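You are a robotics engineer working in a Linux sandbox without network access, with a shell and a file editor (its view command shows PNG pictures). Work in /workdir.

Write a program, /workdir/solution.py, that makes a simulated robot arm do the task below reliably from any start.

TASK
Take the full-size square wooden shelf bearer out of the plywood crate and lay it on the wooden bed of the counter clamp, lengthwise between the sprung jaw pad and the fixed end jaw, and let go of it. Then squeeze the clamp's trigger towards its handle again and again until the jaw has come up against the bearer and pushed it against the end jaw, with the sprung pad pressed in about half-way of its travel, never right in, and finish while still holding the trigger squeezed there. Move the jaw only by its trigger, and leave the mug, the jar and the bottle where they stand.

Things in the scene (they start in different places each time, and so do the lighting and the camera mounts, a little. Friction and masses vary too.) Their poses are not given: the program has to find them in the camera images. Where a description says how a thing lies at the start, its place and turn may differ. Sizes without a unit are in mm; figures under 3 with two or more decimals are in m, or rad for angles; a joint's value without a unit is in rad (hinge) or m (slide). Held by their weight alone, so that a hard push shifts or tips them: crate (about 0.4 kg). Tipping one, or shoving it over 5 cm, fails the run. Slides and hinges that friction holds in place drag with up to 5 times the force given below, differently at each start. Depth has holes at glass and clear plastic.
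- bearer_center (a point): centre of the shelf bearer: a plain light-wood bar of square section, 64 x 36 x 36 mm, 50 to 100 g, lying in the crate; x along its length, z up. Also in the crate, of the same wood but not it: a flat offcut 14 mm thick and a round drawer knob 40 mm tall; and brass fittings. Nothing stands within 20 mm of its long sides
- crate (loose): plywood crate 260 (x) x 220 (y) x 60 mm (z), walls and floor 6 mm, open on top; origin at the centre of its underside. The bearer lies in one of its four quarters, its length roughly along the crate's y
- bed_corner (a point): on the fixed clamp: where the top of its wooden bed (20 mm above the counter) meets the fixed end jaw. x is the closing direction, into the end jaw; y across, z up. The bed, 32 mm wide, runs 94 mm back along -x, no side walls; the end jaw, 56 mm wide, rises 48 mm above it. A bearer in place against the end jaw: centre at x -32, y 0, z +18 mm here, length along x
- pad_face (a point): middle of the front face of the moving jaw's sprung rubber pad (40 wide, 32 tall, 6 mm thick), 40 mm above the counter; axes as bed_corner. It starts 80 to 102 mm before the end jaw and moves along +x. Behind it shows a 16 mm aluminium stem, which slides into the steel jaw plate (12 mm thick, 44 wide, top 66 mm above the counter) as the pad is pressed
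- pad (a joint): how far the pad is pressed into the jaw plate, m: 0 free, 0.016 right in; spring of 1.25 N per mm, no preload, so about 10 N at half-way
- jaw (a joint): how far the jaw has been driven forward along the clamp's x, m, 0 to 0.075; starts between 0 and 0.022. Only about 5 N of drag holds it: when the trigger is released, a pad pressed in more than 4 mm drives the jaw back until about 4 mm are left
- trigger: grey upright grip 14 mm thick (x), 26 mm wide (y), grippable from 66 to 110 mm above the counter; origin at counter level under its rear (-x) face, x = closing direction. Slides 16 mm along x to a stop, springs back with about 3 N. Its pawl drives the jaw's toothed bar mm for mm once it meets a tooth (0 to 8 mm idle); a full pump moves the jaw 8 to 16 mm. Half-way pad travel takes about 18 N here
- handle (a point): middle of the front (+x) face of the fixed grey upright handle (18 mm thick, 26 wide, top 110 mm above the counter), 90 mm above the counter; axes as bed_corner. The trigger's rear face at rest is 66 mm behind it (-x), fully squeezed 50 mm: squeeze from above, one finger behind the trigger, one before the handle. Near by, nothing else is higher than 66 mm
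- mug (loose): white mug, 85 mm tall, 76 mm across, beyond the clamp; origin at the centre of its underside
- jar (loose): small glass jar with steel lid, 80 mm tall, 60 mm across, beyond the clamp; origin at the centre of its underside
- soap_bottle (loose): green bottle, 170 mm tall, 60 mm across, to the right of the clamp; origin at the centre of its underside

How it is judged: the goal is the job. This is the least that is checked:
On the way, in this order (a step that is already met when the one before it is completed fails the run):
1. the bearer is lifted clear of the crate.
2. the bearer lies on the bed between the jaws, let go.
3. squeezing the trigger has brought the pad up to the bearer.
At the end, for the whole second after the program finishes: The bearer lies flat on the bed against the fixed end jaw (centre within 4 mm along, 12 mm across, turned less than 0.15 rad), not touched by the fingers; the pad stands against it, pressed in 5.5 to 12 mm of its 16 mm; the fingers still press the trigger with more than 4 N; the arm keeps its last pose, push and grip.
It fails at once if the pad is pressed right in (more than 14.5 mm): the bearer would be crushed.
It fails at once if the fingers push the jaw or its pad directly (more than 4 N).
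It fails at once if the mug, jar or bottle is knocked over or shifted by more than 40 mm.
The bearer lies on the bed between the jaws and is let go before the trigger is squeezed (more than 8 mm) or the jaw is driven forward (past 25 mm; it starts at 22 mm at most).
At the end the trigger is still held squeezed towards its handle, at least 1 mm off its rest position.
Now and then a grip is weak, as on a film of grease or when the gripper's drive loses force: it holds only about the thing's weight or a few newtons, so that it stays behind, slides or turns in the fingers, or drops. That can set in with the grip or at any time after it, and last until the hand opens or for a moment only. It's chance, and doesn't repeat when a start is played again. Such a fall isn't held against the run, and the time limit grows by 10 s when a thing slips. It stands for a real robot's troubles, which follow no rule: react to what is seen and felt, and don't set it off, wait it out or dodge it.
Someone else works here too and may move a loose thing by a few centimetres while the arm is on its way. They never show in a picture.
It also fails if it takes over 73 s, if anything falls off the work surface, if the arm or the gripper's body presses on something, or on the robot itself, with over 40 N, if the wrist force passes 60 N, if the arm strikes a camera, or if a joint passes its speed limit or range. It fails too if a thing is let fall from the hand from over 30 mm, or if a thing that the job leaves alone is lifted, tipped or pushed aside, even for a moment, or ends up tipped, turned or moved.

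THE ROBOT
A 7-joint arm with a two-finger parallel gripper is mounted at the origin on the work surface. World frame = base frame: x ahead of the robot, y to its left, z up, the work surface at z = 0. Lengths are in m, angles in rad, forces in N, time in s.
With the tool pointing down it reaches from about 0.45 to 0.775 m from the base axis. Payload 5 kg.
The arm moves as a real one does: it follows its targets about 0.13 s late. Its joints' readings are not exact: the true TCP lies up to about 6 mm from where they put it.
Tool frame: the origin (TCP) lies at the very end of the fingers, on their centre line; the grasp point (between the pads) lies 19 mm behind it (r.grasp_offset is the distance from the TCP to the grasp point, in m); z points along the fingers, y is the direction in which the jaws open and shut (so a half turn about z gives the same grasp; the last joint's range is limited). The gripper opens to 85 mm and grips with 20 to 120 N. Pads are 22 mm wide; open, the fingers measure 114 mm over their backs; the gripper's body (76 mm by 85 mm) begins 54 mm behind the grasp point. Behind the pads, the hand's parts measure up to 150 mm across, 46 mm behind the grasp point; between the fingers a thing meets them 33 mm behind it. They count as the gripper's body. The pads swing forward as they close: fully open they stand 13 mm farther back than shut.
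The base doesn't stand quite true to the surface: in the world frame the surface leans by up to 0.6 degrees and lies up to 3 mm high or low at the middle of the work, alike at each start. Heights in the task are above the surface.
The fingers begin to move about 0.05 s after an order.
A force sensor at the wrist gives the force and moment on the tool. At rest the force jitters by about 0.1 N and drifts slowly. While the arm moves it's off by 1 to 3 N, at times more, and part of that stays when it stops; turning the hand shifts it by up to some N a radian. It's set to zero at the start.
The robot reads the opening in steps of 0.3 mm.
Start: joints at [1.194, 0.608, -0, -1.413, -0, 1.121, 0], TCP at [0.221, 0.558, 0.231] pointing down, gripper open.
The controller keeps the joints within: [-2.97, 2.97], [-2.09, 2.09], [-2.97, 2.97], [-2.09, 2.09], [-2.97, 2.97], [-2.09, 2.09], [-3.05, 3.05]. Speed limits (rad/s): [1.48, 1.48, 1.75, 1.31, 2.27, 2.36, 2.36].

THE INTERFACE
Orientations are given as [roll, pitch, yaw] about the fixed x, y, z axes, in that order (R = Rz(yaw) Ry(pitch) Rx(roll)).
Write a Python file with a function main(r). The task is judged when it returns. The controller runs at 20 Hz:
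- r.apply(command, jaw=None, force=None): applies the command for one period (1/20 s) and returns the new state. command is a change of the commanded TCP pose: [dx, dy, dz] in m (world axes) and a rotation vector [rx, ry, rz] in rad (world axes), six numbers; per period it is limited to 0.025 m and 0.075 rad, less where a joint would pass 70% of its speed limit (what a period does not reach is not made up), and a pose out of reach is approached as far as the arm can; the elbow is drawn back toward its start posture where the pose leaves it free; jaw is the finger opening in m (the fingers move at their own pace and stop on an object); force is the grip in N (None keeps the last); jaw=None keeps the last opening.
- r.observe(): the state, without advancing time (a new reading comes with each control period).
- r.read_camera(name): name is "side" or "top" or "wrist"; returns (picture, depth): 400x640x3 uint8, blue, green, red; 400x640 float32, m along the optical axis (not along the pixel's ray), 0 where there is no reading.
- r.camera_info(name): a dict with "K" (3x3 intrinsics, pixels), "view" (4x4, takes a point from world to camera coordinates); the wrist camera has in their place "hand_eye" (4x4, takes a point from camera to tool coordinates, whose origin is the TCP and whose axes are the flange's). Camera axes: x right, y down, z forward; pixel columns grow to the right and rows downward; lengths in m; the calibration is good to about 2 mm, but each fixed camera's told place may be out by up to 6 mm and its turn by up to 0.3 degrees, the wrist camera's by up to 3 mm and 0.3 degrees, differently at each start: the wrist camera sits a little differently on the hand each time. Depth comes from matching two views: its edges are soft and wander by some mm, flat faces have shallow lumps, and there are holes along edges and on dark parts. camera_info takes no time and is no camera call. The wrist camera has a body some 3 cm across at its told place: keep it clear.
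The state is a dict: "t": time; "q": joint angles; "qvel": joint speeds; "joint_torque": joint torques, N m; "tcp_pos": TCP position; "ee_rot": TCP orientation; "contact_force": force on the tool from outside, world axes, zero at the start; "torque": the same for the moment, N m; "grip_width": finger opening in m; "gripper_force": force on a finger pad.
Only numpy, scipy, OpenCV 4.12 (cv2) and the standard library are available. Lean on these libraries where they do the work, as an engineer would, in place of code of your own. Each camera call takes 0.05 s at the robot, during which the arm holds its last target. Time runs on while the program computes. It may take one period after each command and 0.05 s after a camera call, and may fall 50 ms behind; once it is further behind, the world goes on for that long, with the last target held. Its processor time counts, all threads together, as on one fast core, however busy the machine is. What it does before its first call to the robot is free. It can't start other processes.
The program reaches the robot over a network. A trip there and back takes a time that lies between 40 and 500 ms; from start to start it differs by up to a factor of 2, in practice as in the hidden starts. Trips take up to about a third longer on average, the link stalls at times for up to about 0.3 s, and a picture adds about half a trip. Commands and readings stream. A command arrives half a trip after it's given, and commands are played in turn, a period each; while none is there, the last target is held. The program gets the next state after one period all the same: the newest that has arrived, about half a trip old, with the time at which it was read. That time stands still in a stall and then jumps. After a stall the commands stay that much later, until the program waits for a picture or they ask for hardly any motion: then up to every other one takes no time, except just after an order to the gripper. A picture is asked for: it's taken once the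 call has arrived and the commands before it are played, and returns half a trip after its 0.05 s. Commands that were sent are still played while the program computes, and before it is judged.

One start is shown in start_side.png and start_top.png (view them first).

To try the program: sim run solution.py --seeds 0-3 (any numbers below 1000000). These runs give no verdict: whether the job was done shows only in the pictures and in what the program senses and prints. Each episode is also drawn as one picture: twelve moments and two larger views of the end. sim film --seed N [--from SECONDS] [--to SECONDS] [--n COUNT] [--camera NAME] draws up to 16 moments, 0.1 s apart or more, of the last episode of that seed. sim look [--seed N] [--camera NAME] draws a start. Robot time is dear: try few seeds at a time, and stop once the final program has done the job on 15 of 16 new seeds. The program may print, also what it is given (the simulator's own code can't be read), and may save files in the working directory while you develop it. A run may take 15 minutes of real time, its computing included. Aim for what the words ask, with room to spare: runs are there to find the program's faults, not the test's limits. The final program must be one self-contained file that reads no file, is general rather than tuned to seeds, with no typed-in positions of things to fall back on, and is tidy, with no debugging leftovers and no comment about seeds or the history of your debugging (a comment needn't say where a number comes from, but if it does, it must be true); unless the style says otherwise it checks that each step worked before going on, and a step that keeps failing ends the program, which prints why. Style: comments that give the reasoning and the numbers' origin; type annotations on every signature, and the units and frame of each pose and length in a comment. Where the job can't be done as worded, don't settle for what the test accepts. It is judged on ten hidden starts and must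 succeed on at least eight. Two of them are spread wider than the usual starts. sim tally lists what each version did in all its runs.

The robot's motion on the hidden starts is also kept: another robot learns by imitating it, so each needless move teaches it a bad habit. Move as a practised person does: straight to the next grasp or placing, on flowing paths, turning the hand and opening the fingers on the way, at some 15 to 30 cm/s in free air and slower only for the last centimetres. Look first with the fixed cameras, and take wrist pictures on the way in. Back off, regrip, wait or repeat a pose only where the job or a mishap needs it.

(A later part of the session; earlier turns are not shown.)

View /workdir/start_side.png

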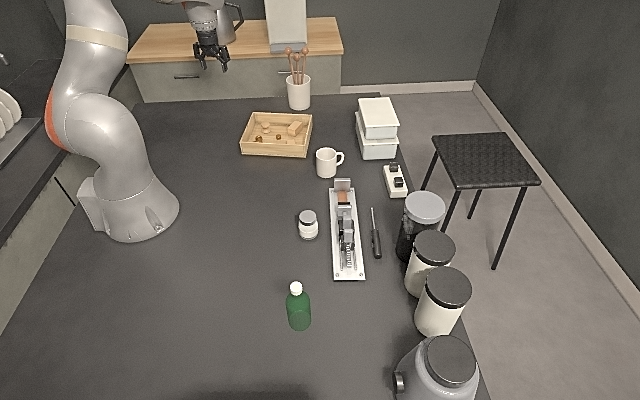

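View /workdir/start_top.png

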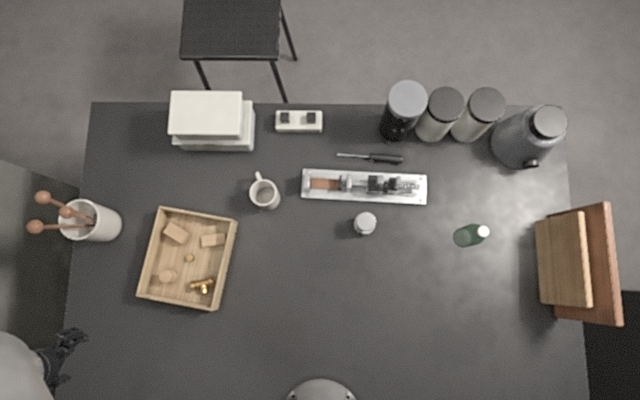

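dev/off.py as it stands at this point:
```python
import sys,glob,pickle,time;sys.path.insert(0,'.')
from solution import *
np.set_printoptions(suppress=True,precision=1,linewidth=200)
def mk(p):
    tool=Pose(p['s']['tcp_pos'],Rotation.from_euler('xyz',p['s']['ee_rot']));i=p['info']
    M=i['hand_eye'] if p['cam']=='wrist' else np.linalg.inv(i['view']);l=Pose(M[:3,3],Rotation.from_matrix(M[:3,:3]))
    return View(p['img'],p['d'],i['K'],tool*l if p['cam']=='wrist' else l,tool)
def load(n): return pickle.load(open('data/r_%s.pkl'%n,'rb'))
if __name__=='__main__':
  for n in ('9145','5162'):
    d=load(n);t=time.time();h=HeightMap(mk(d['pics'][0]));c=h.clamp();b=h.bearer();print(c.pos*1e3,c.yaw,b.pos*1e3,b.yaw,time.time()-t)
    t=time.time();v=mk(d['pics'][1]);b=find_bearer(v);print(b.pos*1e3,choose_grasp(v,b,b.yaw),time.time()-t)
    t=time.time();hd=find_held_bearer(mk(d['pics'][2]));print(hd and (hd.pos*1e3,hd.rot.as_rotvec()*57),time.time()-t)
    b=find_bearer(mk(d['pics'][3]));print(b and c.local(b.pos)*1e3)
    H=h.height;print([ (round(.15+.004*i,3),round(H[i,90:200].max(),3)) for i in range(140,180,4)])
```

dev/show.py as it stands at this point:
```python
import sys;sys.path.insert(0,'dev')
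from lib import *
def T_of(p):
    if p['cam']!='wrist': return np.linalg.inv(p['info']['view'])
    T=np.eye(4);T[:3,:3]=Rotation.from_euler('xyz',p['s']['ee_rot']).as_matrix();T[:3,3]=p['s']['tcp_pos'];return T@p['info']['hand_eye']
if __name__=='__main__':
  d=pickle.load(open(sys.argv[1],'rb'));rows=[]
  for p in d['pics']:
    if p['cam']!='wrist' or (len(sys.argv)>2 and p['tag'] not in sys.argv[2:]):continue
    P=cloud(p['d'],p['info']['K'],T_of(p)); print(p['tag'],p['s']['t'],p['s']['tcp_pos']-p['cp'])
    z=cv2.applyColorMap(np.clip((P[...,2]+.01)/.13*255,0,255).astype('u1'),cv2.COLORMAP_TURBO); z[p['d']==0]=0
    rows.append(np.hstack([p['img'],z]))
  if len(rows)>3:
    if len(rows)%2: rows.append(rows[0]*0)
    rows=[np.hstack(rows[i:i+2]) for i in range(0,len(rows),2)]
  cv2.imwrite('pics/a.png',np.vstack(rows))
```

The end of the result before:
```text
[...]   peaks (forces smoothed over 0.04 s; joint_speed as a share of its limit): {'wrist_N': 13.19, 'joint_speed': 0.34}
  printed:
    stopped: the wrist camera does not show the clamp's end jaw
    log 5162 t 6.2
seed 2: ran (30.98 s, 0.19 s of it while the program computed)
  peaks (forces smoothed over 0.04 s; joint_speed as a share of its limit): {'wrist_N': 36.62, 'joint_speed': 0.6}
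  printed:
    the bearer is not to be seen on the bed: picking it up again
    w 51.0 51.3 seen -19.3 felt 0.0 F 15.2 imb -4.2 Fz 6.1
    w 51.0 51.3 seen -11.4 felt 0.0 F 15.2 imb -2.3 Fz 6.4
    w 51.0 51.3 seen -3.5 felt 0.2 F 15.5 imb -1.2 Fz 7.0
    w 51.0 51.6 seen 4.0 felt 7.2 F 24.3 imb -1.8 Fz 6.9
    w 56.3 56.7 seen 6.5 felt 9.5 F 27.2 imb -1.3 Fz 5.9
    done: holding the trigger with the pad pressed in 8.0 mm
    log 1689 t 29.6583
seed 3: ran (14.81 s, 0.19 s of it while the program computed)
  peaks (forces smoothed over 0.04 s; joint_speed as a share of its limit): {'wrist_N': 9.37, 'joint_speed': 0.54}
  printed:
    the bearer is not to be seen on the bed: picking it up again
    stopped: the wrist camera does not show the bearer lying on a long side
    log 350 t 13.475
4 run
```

```bash
cd /workdir; cat > dev/mos.py <<'E'
import sys;sys.path.insert(0,'dev')
from off import *
ims=[]
for a in sys.argv[1:]:
    n,k=a.split(':');p=load(n)['pics'][int(k)];v=mk(p)
    z=cv2.applyColorMap(np.clip((v.points[...,2]+.01)/.13*255,0,255).astype('u1'),cv2.COLORMAP_TURBO); z[~v.valid]=0
    m=v.valid & v.wood & (v.upness() > 0.7) & (v.points[..., 2] > 0.02)
    im=p['img'].copy()
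    for q in patches(m,300):
        cv2.drawContours(im,cv2.findContours(q.astype('u1'),0,1)[0],-1,(0,255,0),1)
    cv2.putText(im,a,(5,20),0,.6,(0,255,255),2);ims.append(np.hstack([im,z]))
cv2.imwrite('pics/a.png',np.vstack(ims))
E
python3 dev/mos.py 9145:3 9145:4 5162:2 1689:3 350:4
```

View /workdir/pics/a.png

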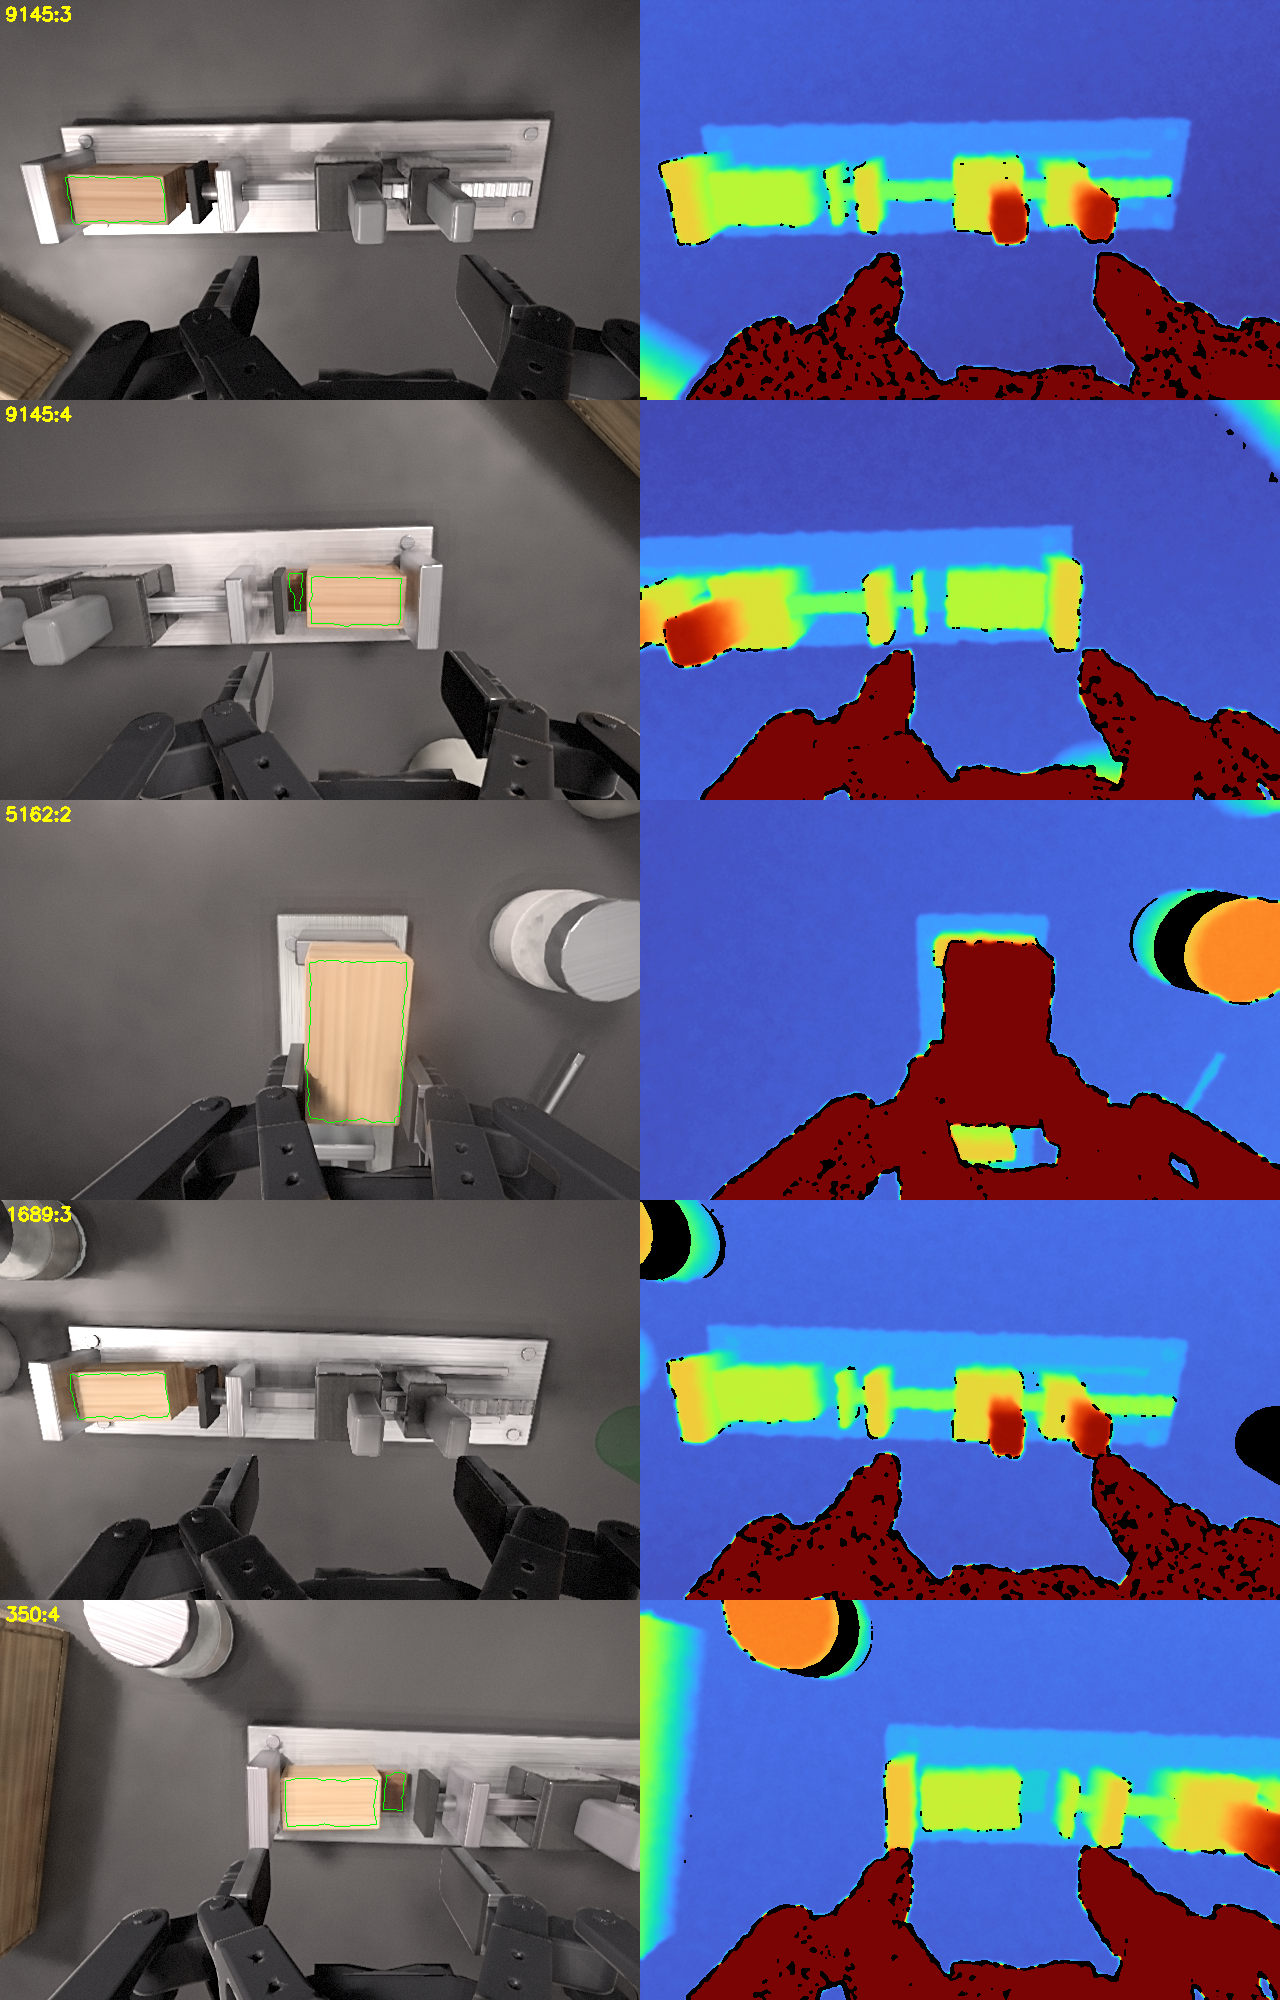

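```bash
cd /workdir; cat > dev/t3.py <<'E'
import sys;sys.path.insert(0,'dev')
from off import *
for n in ('9145','5162','1689','350'):
  d=load(n)
  for k,p in enumerate(d['pics'][1:7],1):
    v=mk(p)
    for q in patches(v.valid & v.wood & (v.upness() > 0.7) & (v.points[..., 2] > 0.02),600):
        f=v.points[q];s=np.sort(cv2.minAreaRect(f[:,:2].copy())[1])[::-1]*1e3
        if 45<s[0]<85 and s[1]>20: print(n,k,s,'z',f[:,2].mean()*1e3//1,q.sum())
  v=mk(d['pics'][1]);b=find_bearer(v);c=v.points[v.valid];L=b.local(c)*1e3;m=(abs(L[:,0])<14)&(L[:,2]>-8)&(L[:,2]<50)&(abs(L[:,1])<70)
  print(np.histogram(L[m,1],np.arange(-70,71,4))[0]); print(L[m&(abs(L[:,1])>26)&(abs(L[:,1])<45)][::10][:8])
E
python3 dev/t3.py; python3 dev/mos.py 5162:1 350:1 1689:1
```

View /workdir/pics/a.png

```text
9145 1 [69.6 33.3] z 24.0 6566
9145 1 [62.3 33.3] z 44.0 4871
9145 2 [48.9 34.9] z 150.0 9192
9145 3 [69.6 35.7] z 59.0 4337
9145 4 [60.2 33.7] z 58.0 4312
9145 5 [59.  32.4] z 59.0 2715
9145 6 [59.  32.7] z 58.0 1865
[ 23 139 784 454   5   0   0   0   0   0   0  25  92 237 286 287 283 283 280 286 282 267  64   0   0   0   0   0   0   0   1   2   0   0   0]
[]
5162 1 [67.5 33.8] z 23.0 5102
5162 1 [63.3 31.7] z 47.0 4479
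5162 1 [54.  46.4] z 57.0 628
5162 2 [64.  35.1] z 149.0 15144
[ 125 1020  131   10   11    4    0    0    0    0    0    0   54  210  275  272  275  274  271  271  272  225   41    0    0    0    0    0    0    0    0    8    5    7    9]
[]
1689 1 [62.5 31.9] z 47.0 4615
1689 1 [49.5 23.6] z 27.0 1038
1689 2 [51.1 34.8] z 157.0 9798
1689 3 [70.1 33.6] z 60.0 4194
1689 4 [59.8 32.9] z 61.0 4288
1689 5 [69.2 34.8] z 157.0 12880
1689 6 [69.  33.8] z 60.0 4134
[  0   0   0   0   0   0   0   0   0   0   0   0  89 240 279 281 276 278 277 276 276 229  79   0   0   0   0   0   0   0   0  54 708 582  92]
[]
350 1 [68.1 32.8] z 26.0 4989
350 1 [61.6 31.4] z 48.0 4578
350 1 [50.6 39.5] z 35.0 1463
350 2 [48.6 34.9] z 158.0 9409
350 2 [54.6 29.1] z 26.0 2868
350 3 [71.3 33.6] z 62.0 4250
350 4 [59.2 32.5] z 62.0 4272
350 5 [57.3 34.3] z 63.0 2642
350 5 [51.7 38.6] z 37.0 1229
350 6 [58.8 31.8] z 63.0 1795
350 6 [48.6 34.9] z 37.0 1008
[  2   8   1   1   1   0   0   0   0   0   0   7  89 217 284 283 273 284 277 274 289 262  35   0   0   0   0   0   0   0   0  90 532 565 154]
[]
```

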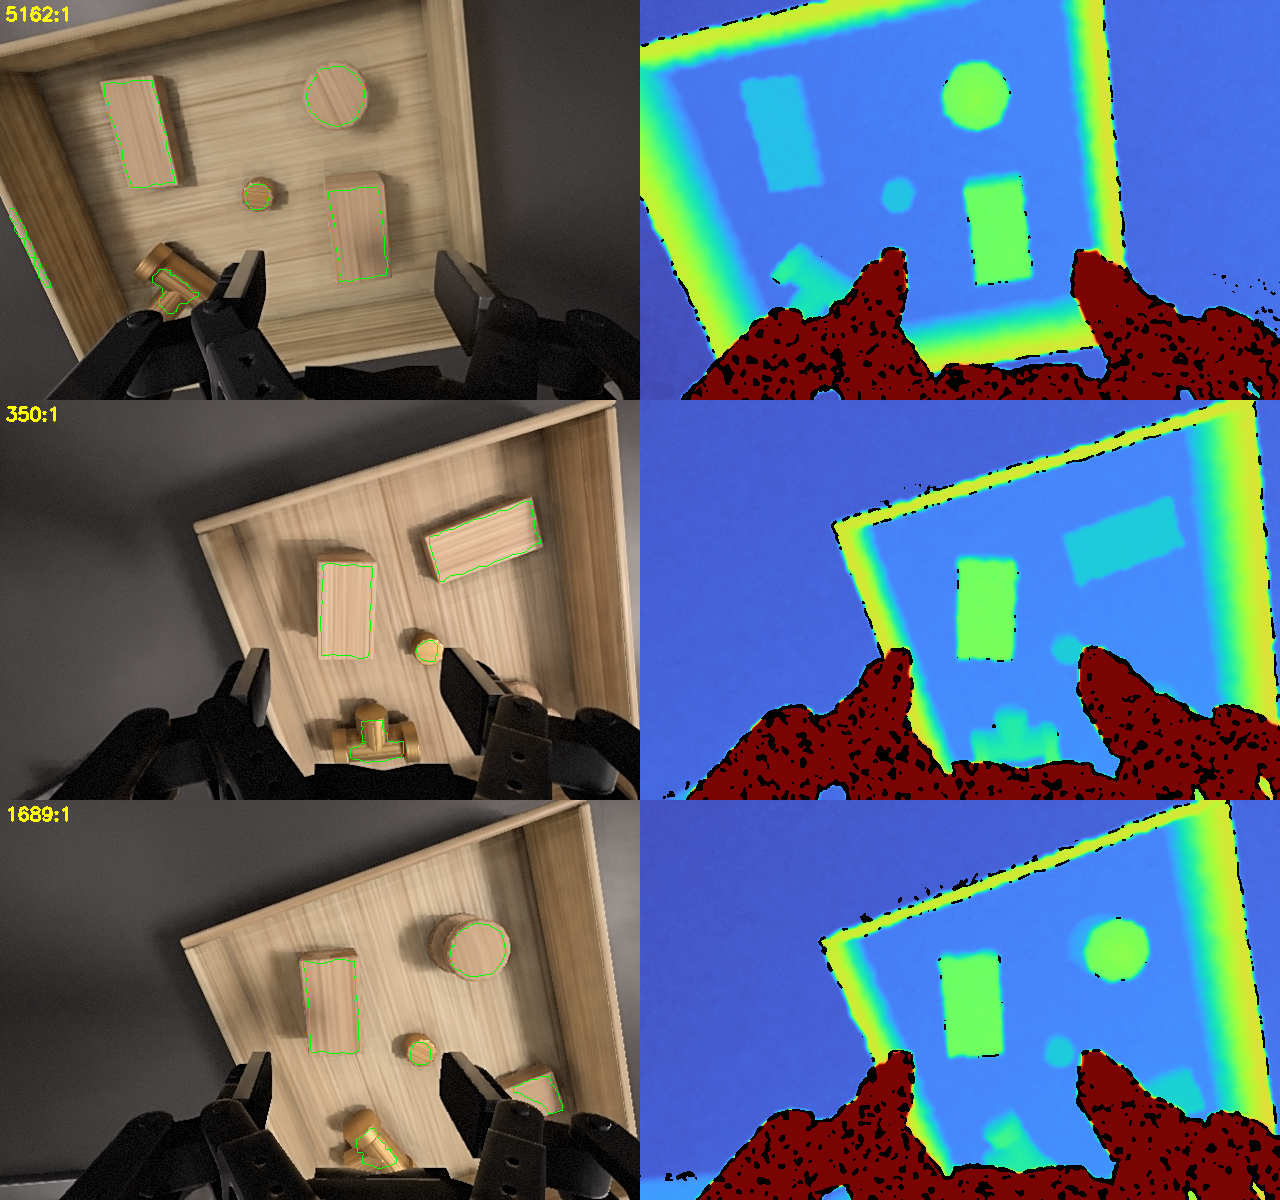

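```bash
cd /workdir; cat > dev/t4.py <<'E'
import sys;sys.path.insert(0,'dev')
from off import *
for n in ('9145','350'):
  d=load(n)
  for k,p in enumerate(d['pics'][3:],3):
    view=mk(p);b=find_bearer(view);print(n,k,p['s']['tcp_pos']*1e3,b and b.pos*1e3)
    for patch in patches(view.valid & view.wood & (view.upness() > 0.7) & (view.points[..., 2] > 0.02), 600):
        face = view.points[patch].astype(float);middle = face.mean(axis=0)
        axes = np.linalg.svd(face[::5] - middle, full_matrices=False)[2]
        print('  ',np.array(cv2.minAreaRect(((face - middle) @ axes[:2].T).astype(np.float32))[1])*1e3,axes[2],middle*1e3)
E
python3 dev/t4.py
```

```text
9145 3 [431.1 -89.3 152. ] None
   [70.3 35.4] [ 0. -0. -1.] [478.2  58.9  59.1]
9145 4 [477.6  49.5 140. ] None
   [33.7 60.2] [-0.  0.  1.] [478.9  57.2  58.6]
9145 5 [477.7  49.5 199.7] None
   [32.4 59. ] [-0.  0.  1.] [479.3  57.   59.1]
9145 6 [477.7  49.5 259.7] None
   [32.7 59. ] [-0.  0.  1.] [479.3  56.1  58.7]
9145 7 [477.7  49.5 319.8] None
   [30.9 56.7] [ 0. -0. -1.] [479.6  56.5  58.2]
   [33.8 28.2] [-0.  0.  1.] [481.6 360.6  45.7]
350 3 [ 589.9 -242.1  156.8] None
   [71.5 33.7] [-0.  0.  1.] [581.  -90.4  62.1]
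   [32.3 17.4] [-0.  0.  1.] [ 580.5 -132.7   26.2]
350 4 [580.5 -98.7 140. ] None
   [59.2 32.5] [-0.  0.  1.] [581.2 -89.9  62.5]
   [15.6 30. ] [-0.  -0.1  1. ] [ 581.7 -138.    26.2]
350 5 [580.5 -98.6 199.7] None
   [34.3 57.4] [-0.  0.  1.] [580.7 -90.5  63.5]
   [39.  53.5] [0.  0.2 1. ] [615.3 167.   37.2]
350 6 [580.5 -98.6 259.7] None
   [31.8 58.7] [-0.  0.  1.] [579.9 -92.   63.5]
   [48.9 34.9] [0.  0.1 1. ] [617.  168.6  37.1]
350 7 [580.5 -98.6 319.8] None
   [29.4 55.2] [-0.  0.  1.] [579.6 -90.4  64. ]
   [35.5 39.1] [-0.1 -0.   1. ] [520.5 288.4  27.1]
   [35.2 43.6] [-0.   0.1  1. ] [618.4 168.5  37.5]
```

```bash
cd /workdir; cat > dev/t5.py <<'E'
import sys;sys.path.insert(0,'dev')
from off import *
def lens(p):
    tool=Pose(p['s']['tcp_pos'],Rotation.from_euler('xyz',p['s']['ee_rot']));M=p['info']['hand_eye'];return tool*Pose(M[:3,3],Rotation.from_matrix(M[:3,:3]))
d=load('1689');c=HeightMap(mk(d['pics'][0])).clamp();view=mk(d['pics'][6])
c=levelled(view,c);h=find_top(view,c,HANDLE,.014,'');al=find_top(view,c,END_JAW,.014,'')-h;print('dist',np.hypot(*al)*1e3)
c=Pose(c.at(*h,0),c.rot*turned(np.arctan2(al[1],al[0])));c=Pose(c.at(-HANDLE.middle,0,0),c.rot)
rows=[]
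for k,zs in((6,(.068,.066,.056,.11)),(7,(.066,.056)),(11,(.066,.056))):
  p=d['pics'][k];L=lens(p)
  for z in zs:
    X,Y=np.meshgrid(np.arange(-.23,.02,.000125),np.arange(.006,-.006,-.000125));P=L.local(c.rot.apply(np.c_[X.ravel(),Y.ravel(),np.full(X.size,z)])+c.pos)@p['info']['K'].T
    uv=(P[:,:2]/P[:,2:]).astype('f4').reshape(*X.shape,2);im=cv2.remap(p['img'],uv[...,0],uv[...,1],cv2.INTER_CUBIC)
    g=im.astype(float).mean(0);e=np.linalg.norm(np.gradient(ndimage.gaussian_filter1d(g,3,axis=0),axis=0),axis=1)
    pk=np.flatnonzero((e==ndimage.maximum_filter1d(e,15))&(e>2));print(k,z,X[0,pk]*1e3)
    for x in range(-230,20,10): cv2.putText(im,str(x),((x+230)*8,12),0,.4,(0,0,255));im[:25,(x+230)*8]=(0,0,255)
    rows.append(im)
  print('seen',pad_travel_seen(mk(p),c)*1e3)
cv2.imwrite('pics/a.png',np.vstack(rows))
E
python3 dev/t5.py
```

View /workdir/pics/a.png

```text
dist 205.5951344249289
6 0.068 [-226.8 -225.  -219.6 -216.5 -201.3 -199.5 -197.  -194.6 -175.5 -173.1 -130.5 -125.4 -121.6 -118.4 -115.5 -110.8 -101.4  -96.8  -90.4  -87.   -83.8  -77.1  -21.   -17.3  -14.6   -4.3   -2.1   10. ]
6 0.066 [-227.3 -225.5 -220.  -216.8 -201.5 -199.8 -197.1 -194.8 -175.5 -173.1 -130.1 -125.  -121.3 -117.9 -115.  -110.1 -104.8 -100.8  -96.   -89.6  -86.3  -76.3  -19.6  -15.9  -13.1   -2.6   -0.6   11.6]
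6 0.056 [-229.4 -227.6 -222.  -218.5 -200.8 -197.8 -195.6 -175.4 -172.9 -145.3 -128.1 -122.6 -120.5 -118.8 -115.4 -112.1 -107.3 -101.5  -97.4  -92.9  -85.6  -71.8  -12.5   -8.6    5.     7.    19.5]
6 0.11 [-222.8 -220.1 -211.8 -209.8 -198.1 -196.9 -193.1 -176.  -173.8 -135.1 -129.4 -127.  -116.6 -111.6  -95.8  -63.9  -62.3  -49.   -36.   -34.4  -25.    -2.9]
seen -28.544968749711256
7 0.066 [-228.  -222.9 -218.1 -216.9 -215.3 -213.  -195.9 -193.5 -191.  -185.1 -183.5 -173.9 -136.3 -128.  -118.4 -116.1 -112.4 -109.1 -106.1  -96.   -91.9  -90.9  -87.1  -85.8  -83.5  -80.4  -57.9]
7 0.056 [-223.9 -219.9 -215.8 -213.1 -195.9 -193.1 -190.8 -173.5 -171.8 -131.8 -122.8 -110.3 -106.3 -102.9  -99.6  -96.   -88.8  -83.5  -80.8  -79.3  -77.8  -75.5  -72.   -48.5]
seen -19.33664717930669
11 0.066 [-225.4 -223.6 -218.9 -217.1 -215.5 -212.9 -210.4 -195.6 -192.8 -174.3 -117.1 -106.   -92.3  -89.8  -87.1  -85.1  -83.9  -81.   -77.3  -76.   -61.9]
11 0.056 [-226.5 -224.3 -219.4 -217.6 -215.9 -212.9 -195.4 -192.  -173.6 -171.9 -114.  -111.1  -99.1  -84.5  -83.1  -81.9  -79.1  -75.6  -72.6  -68.6  -67.1  -52.5]
seen 6.514464706160919
```

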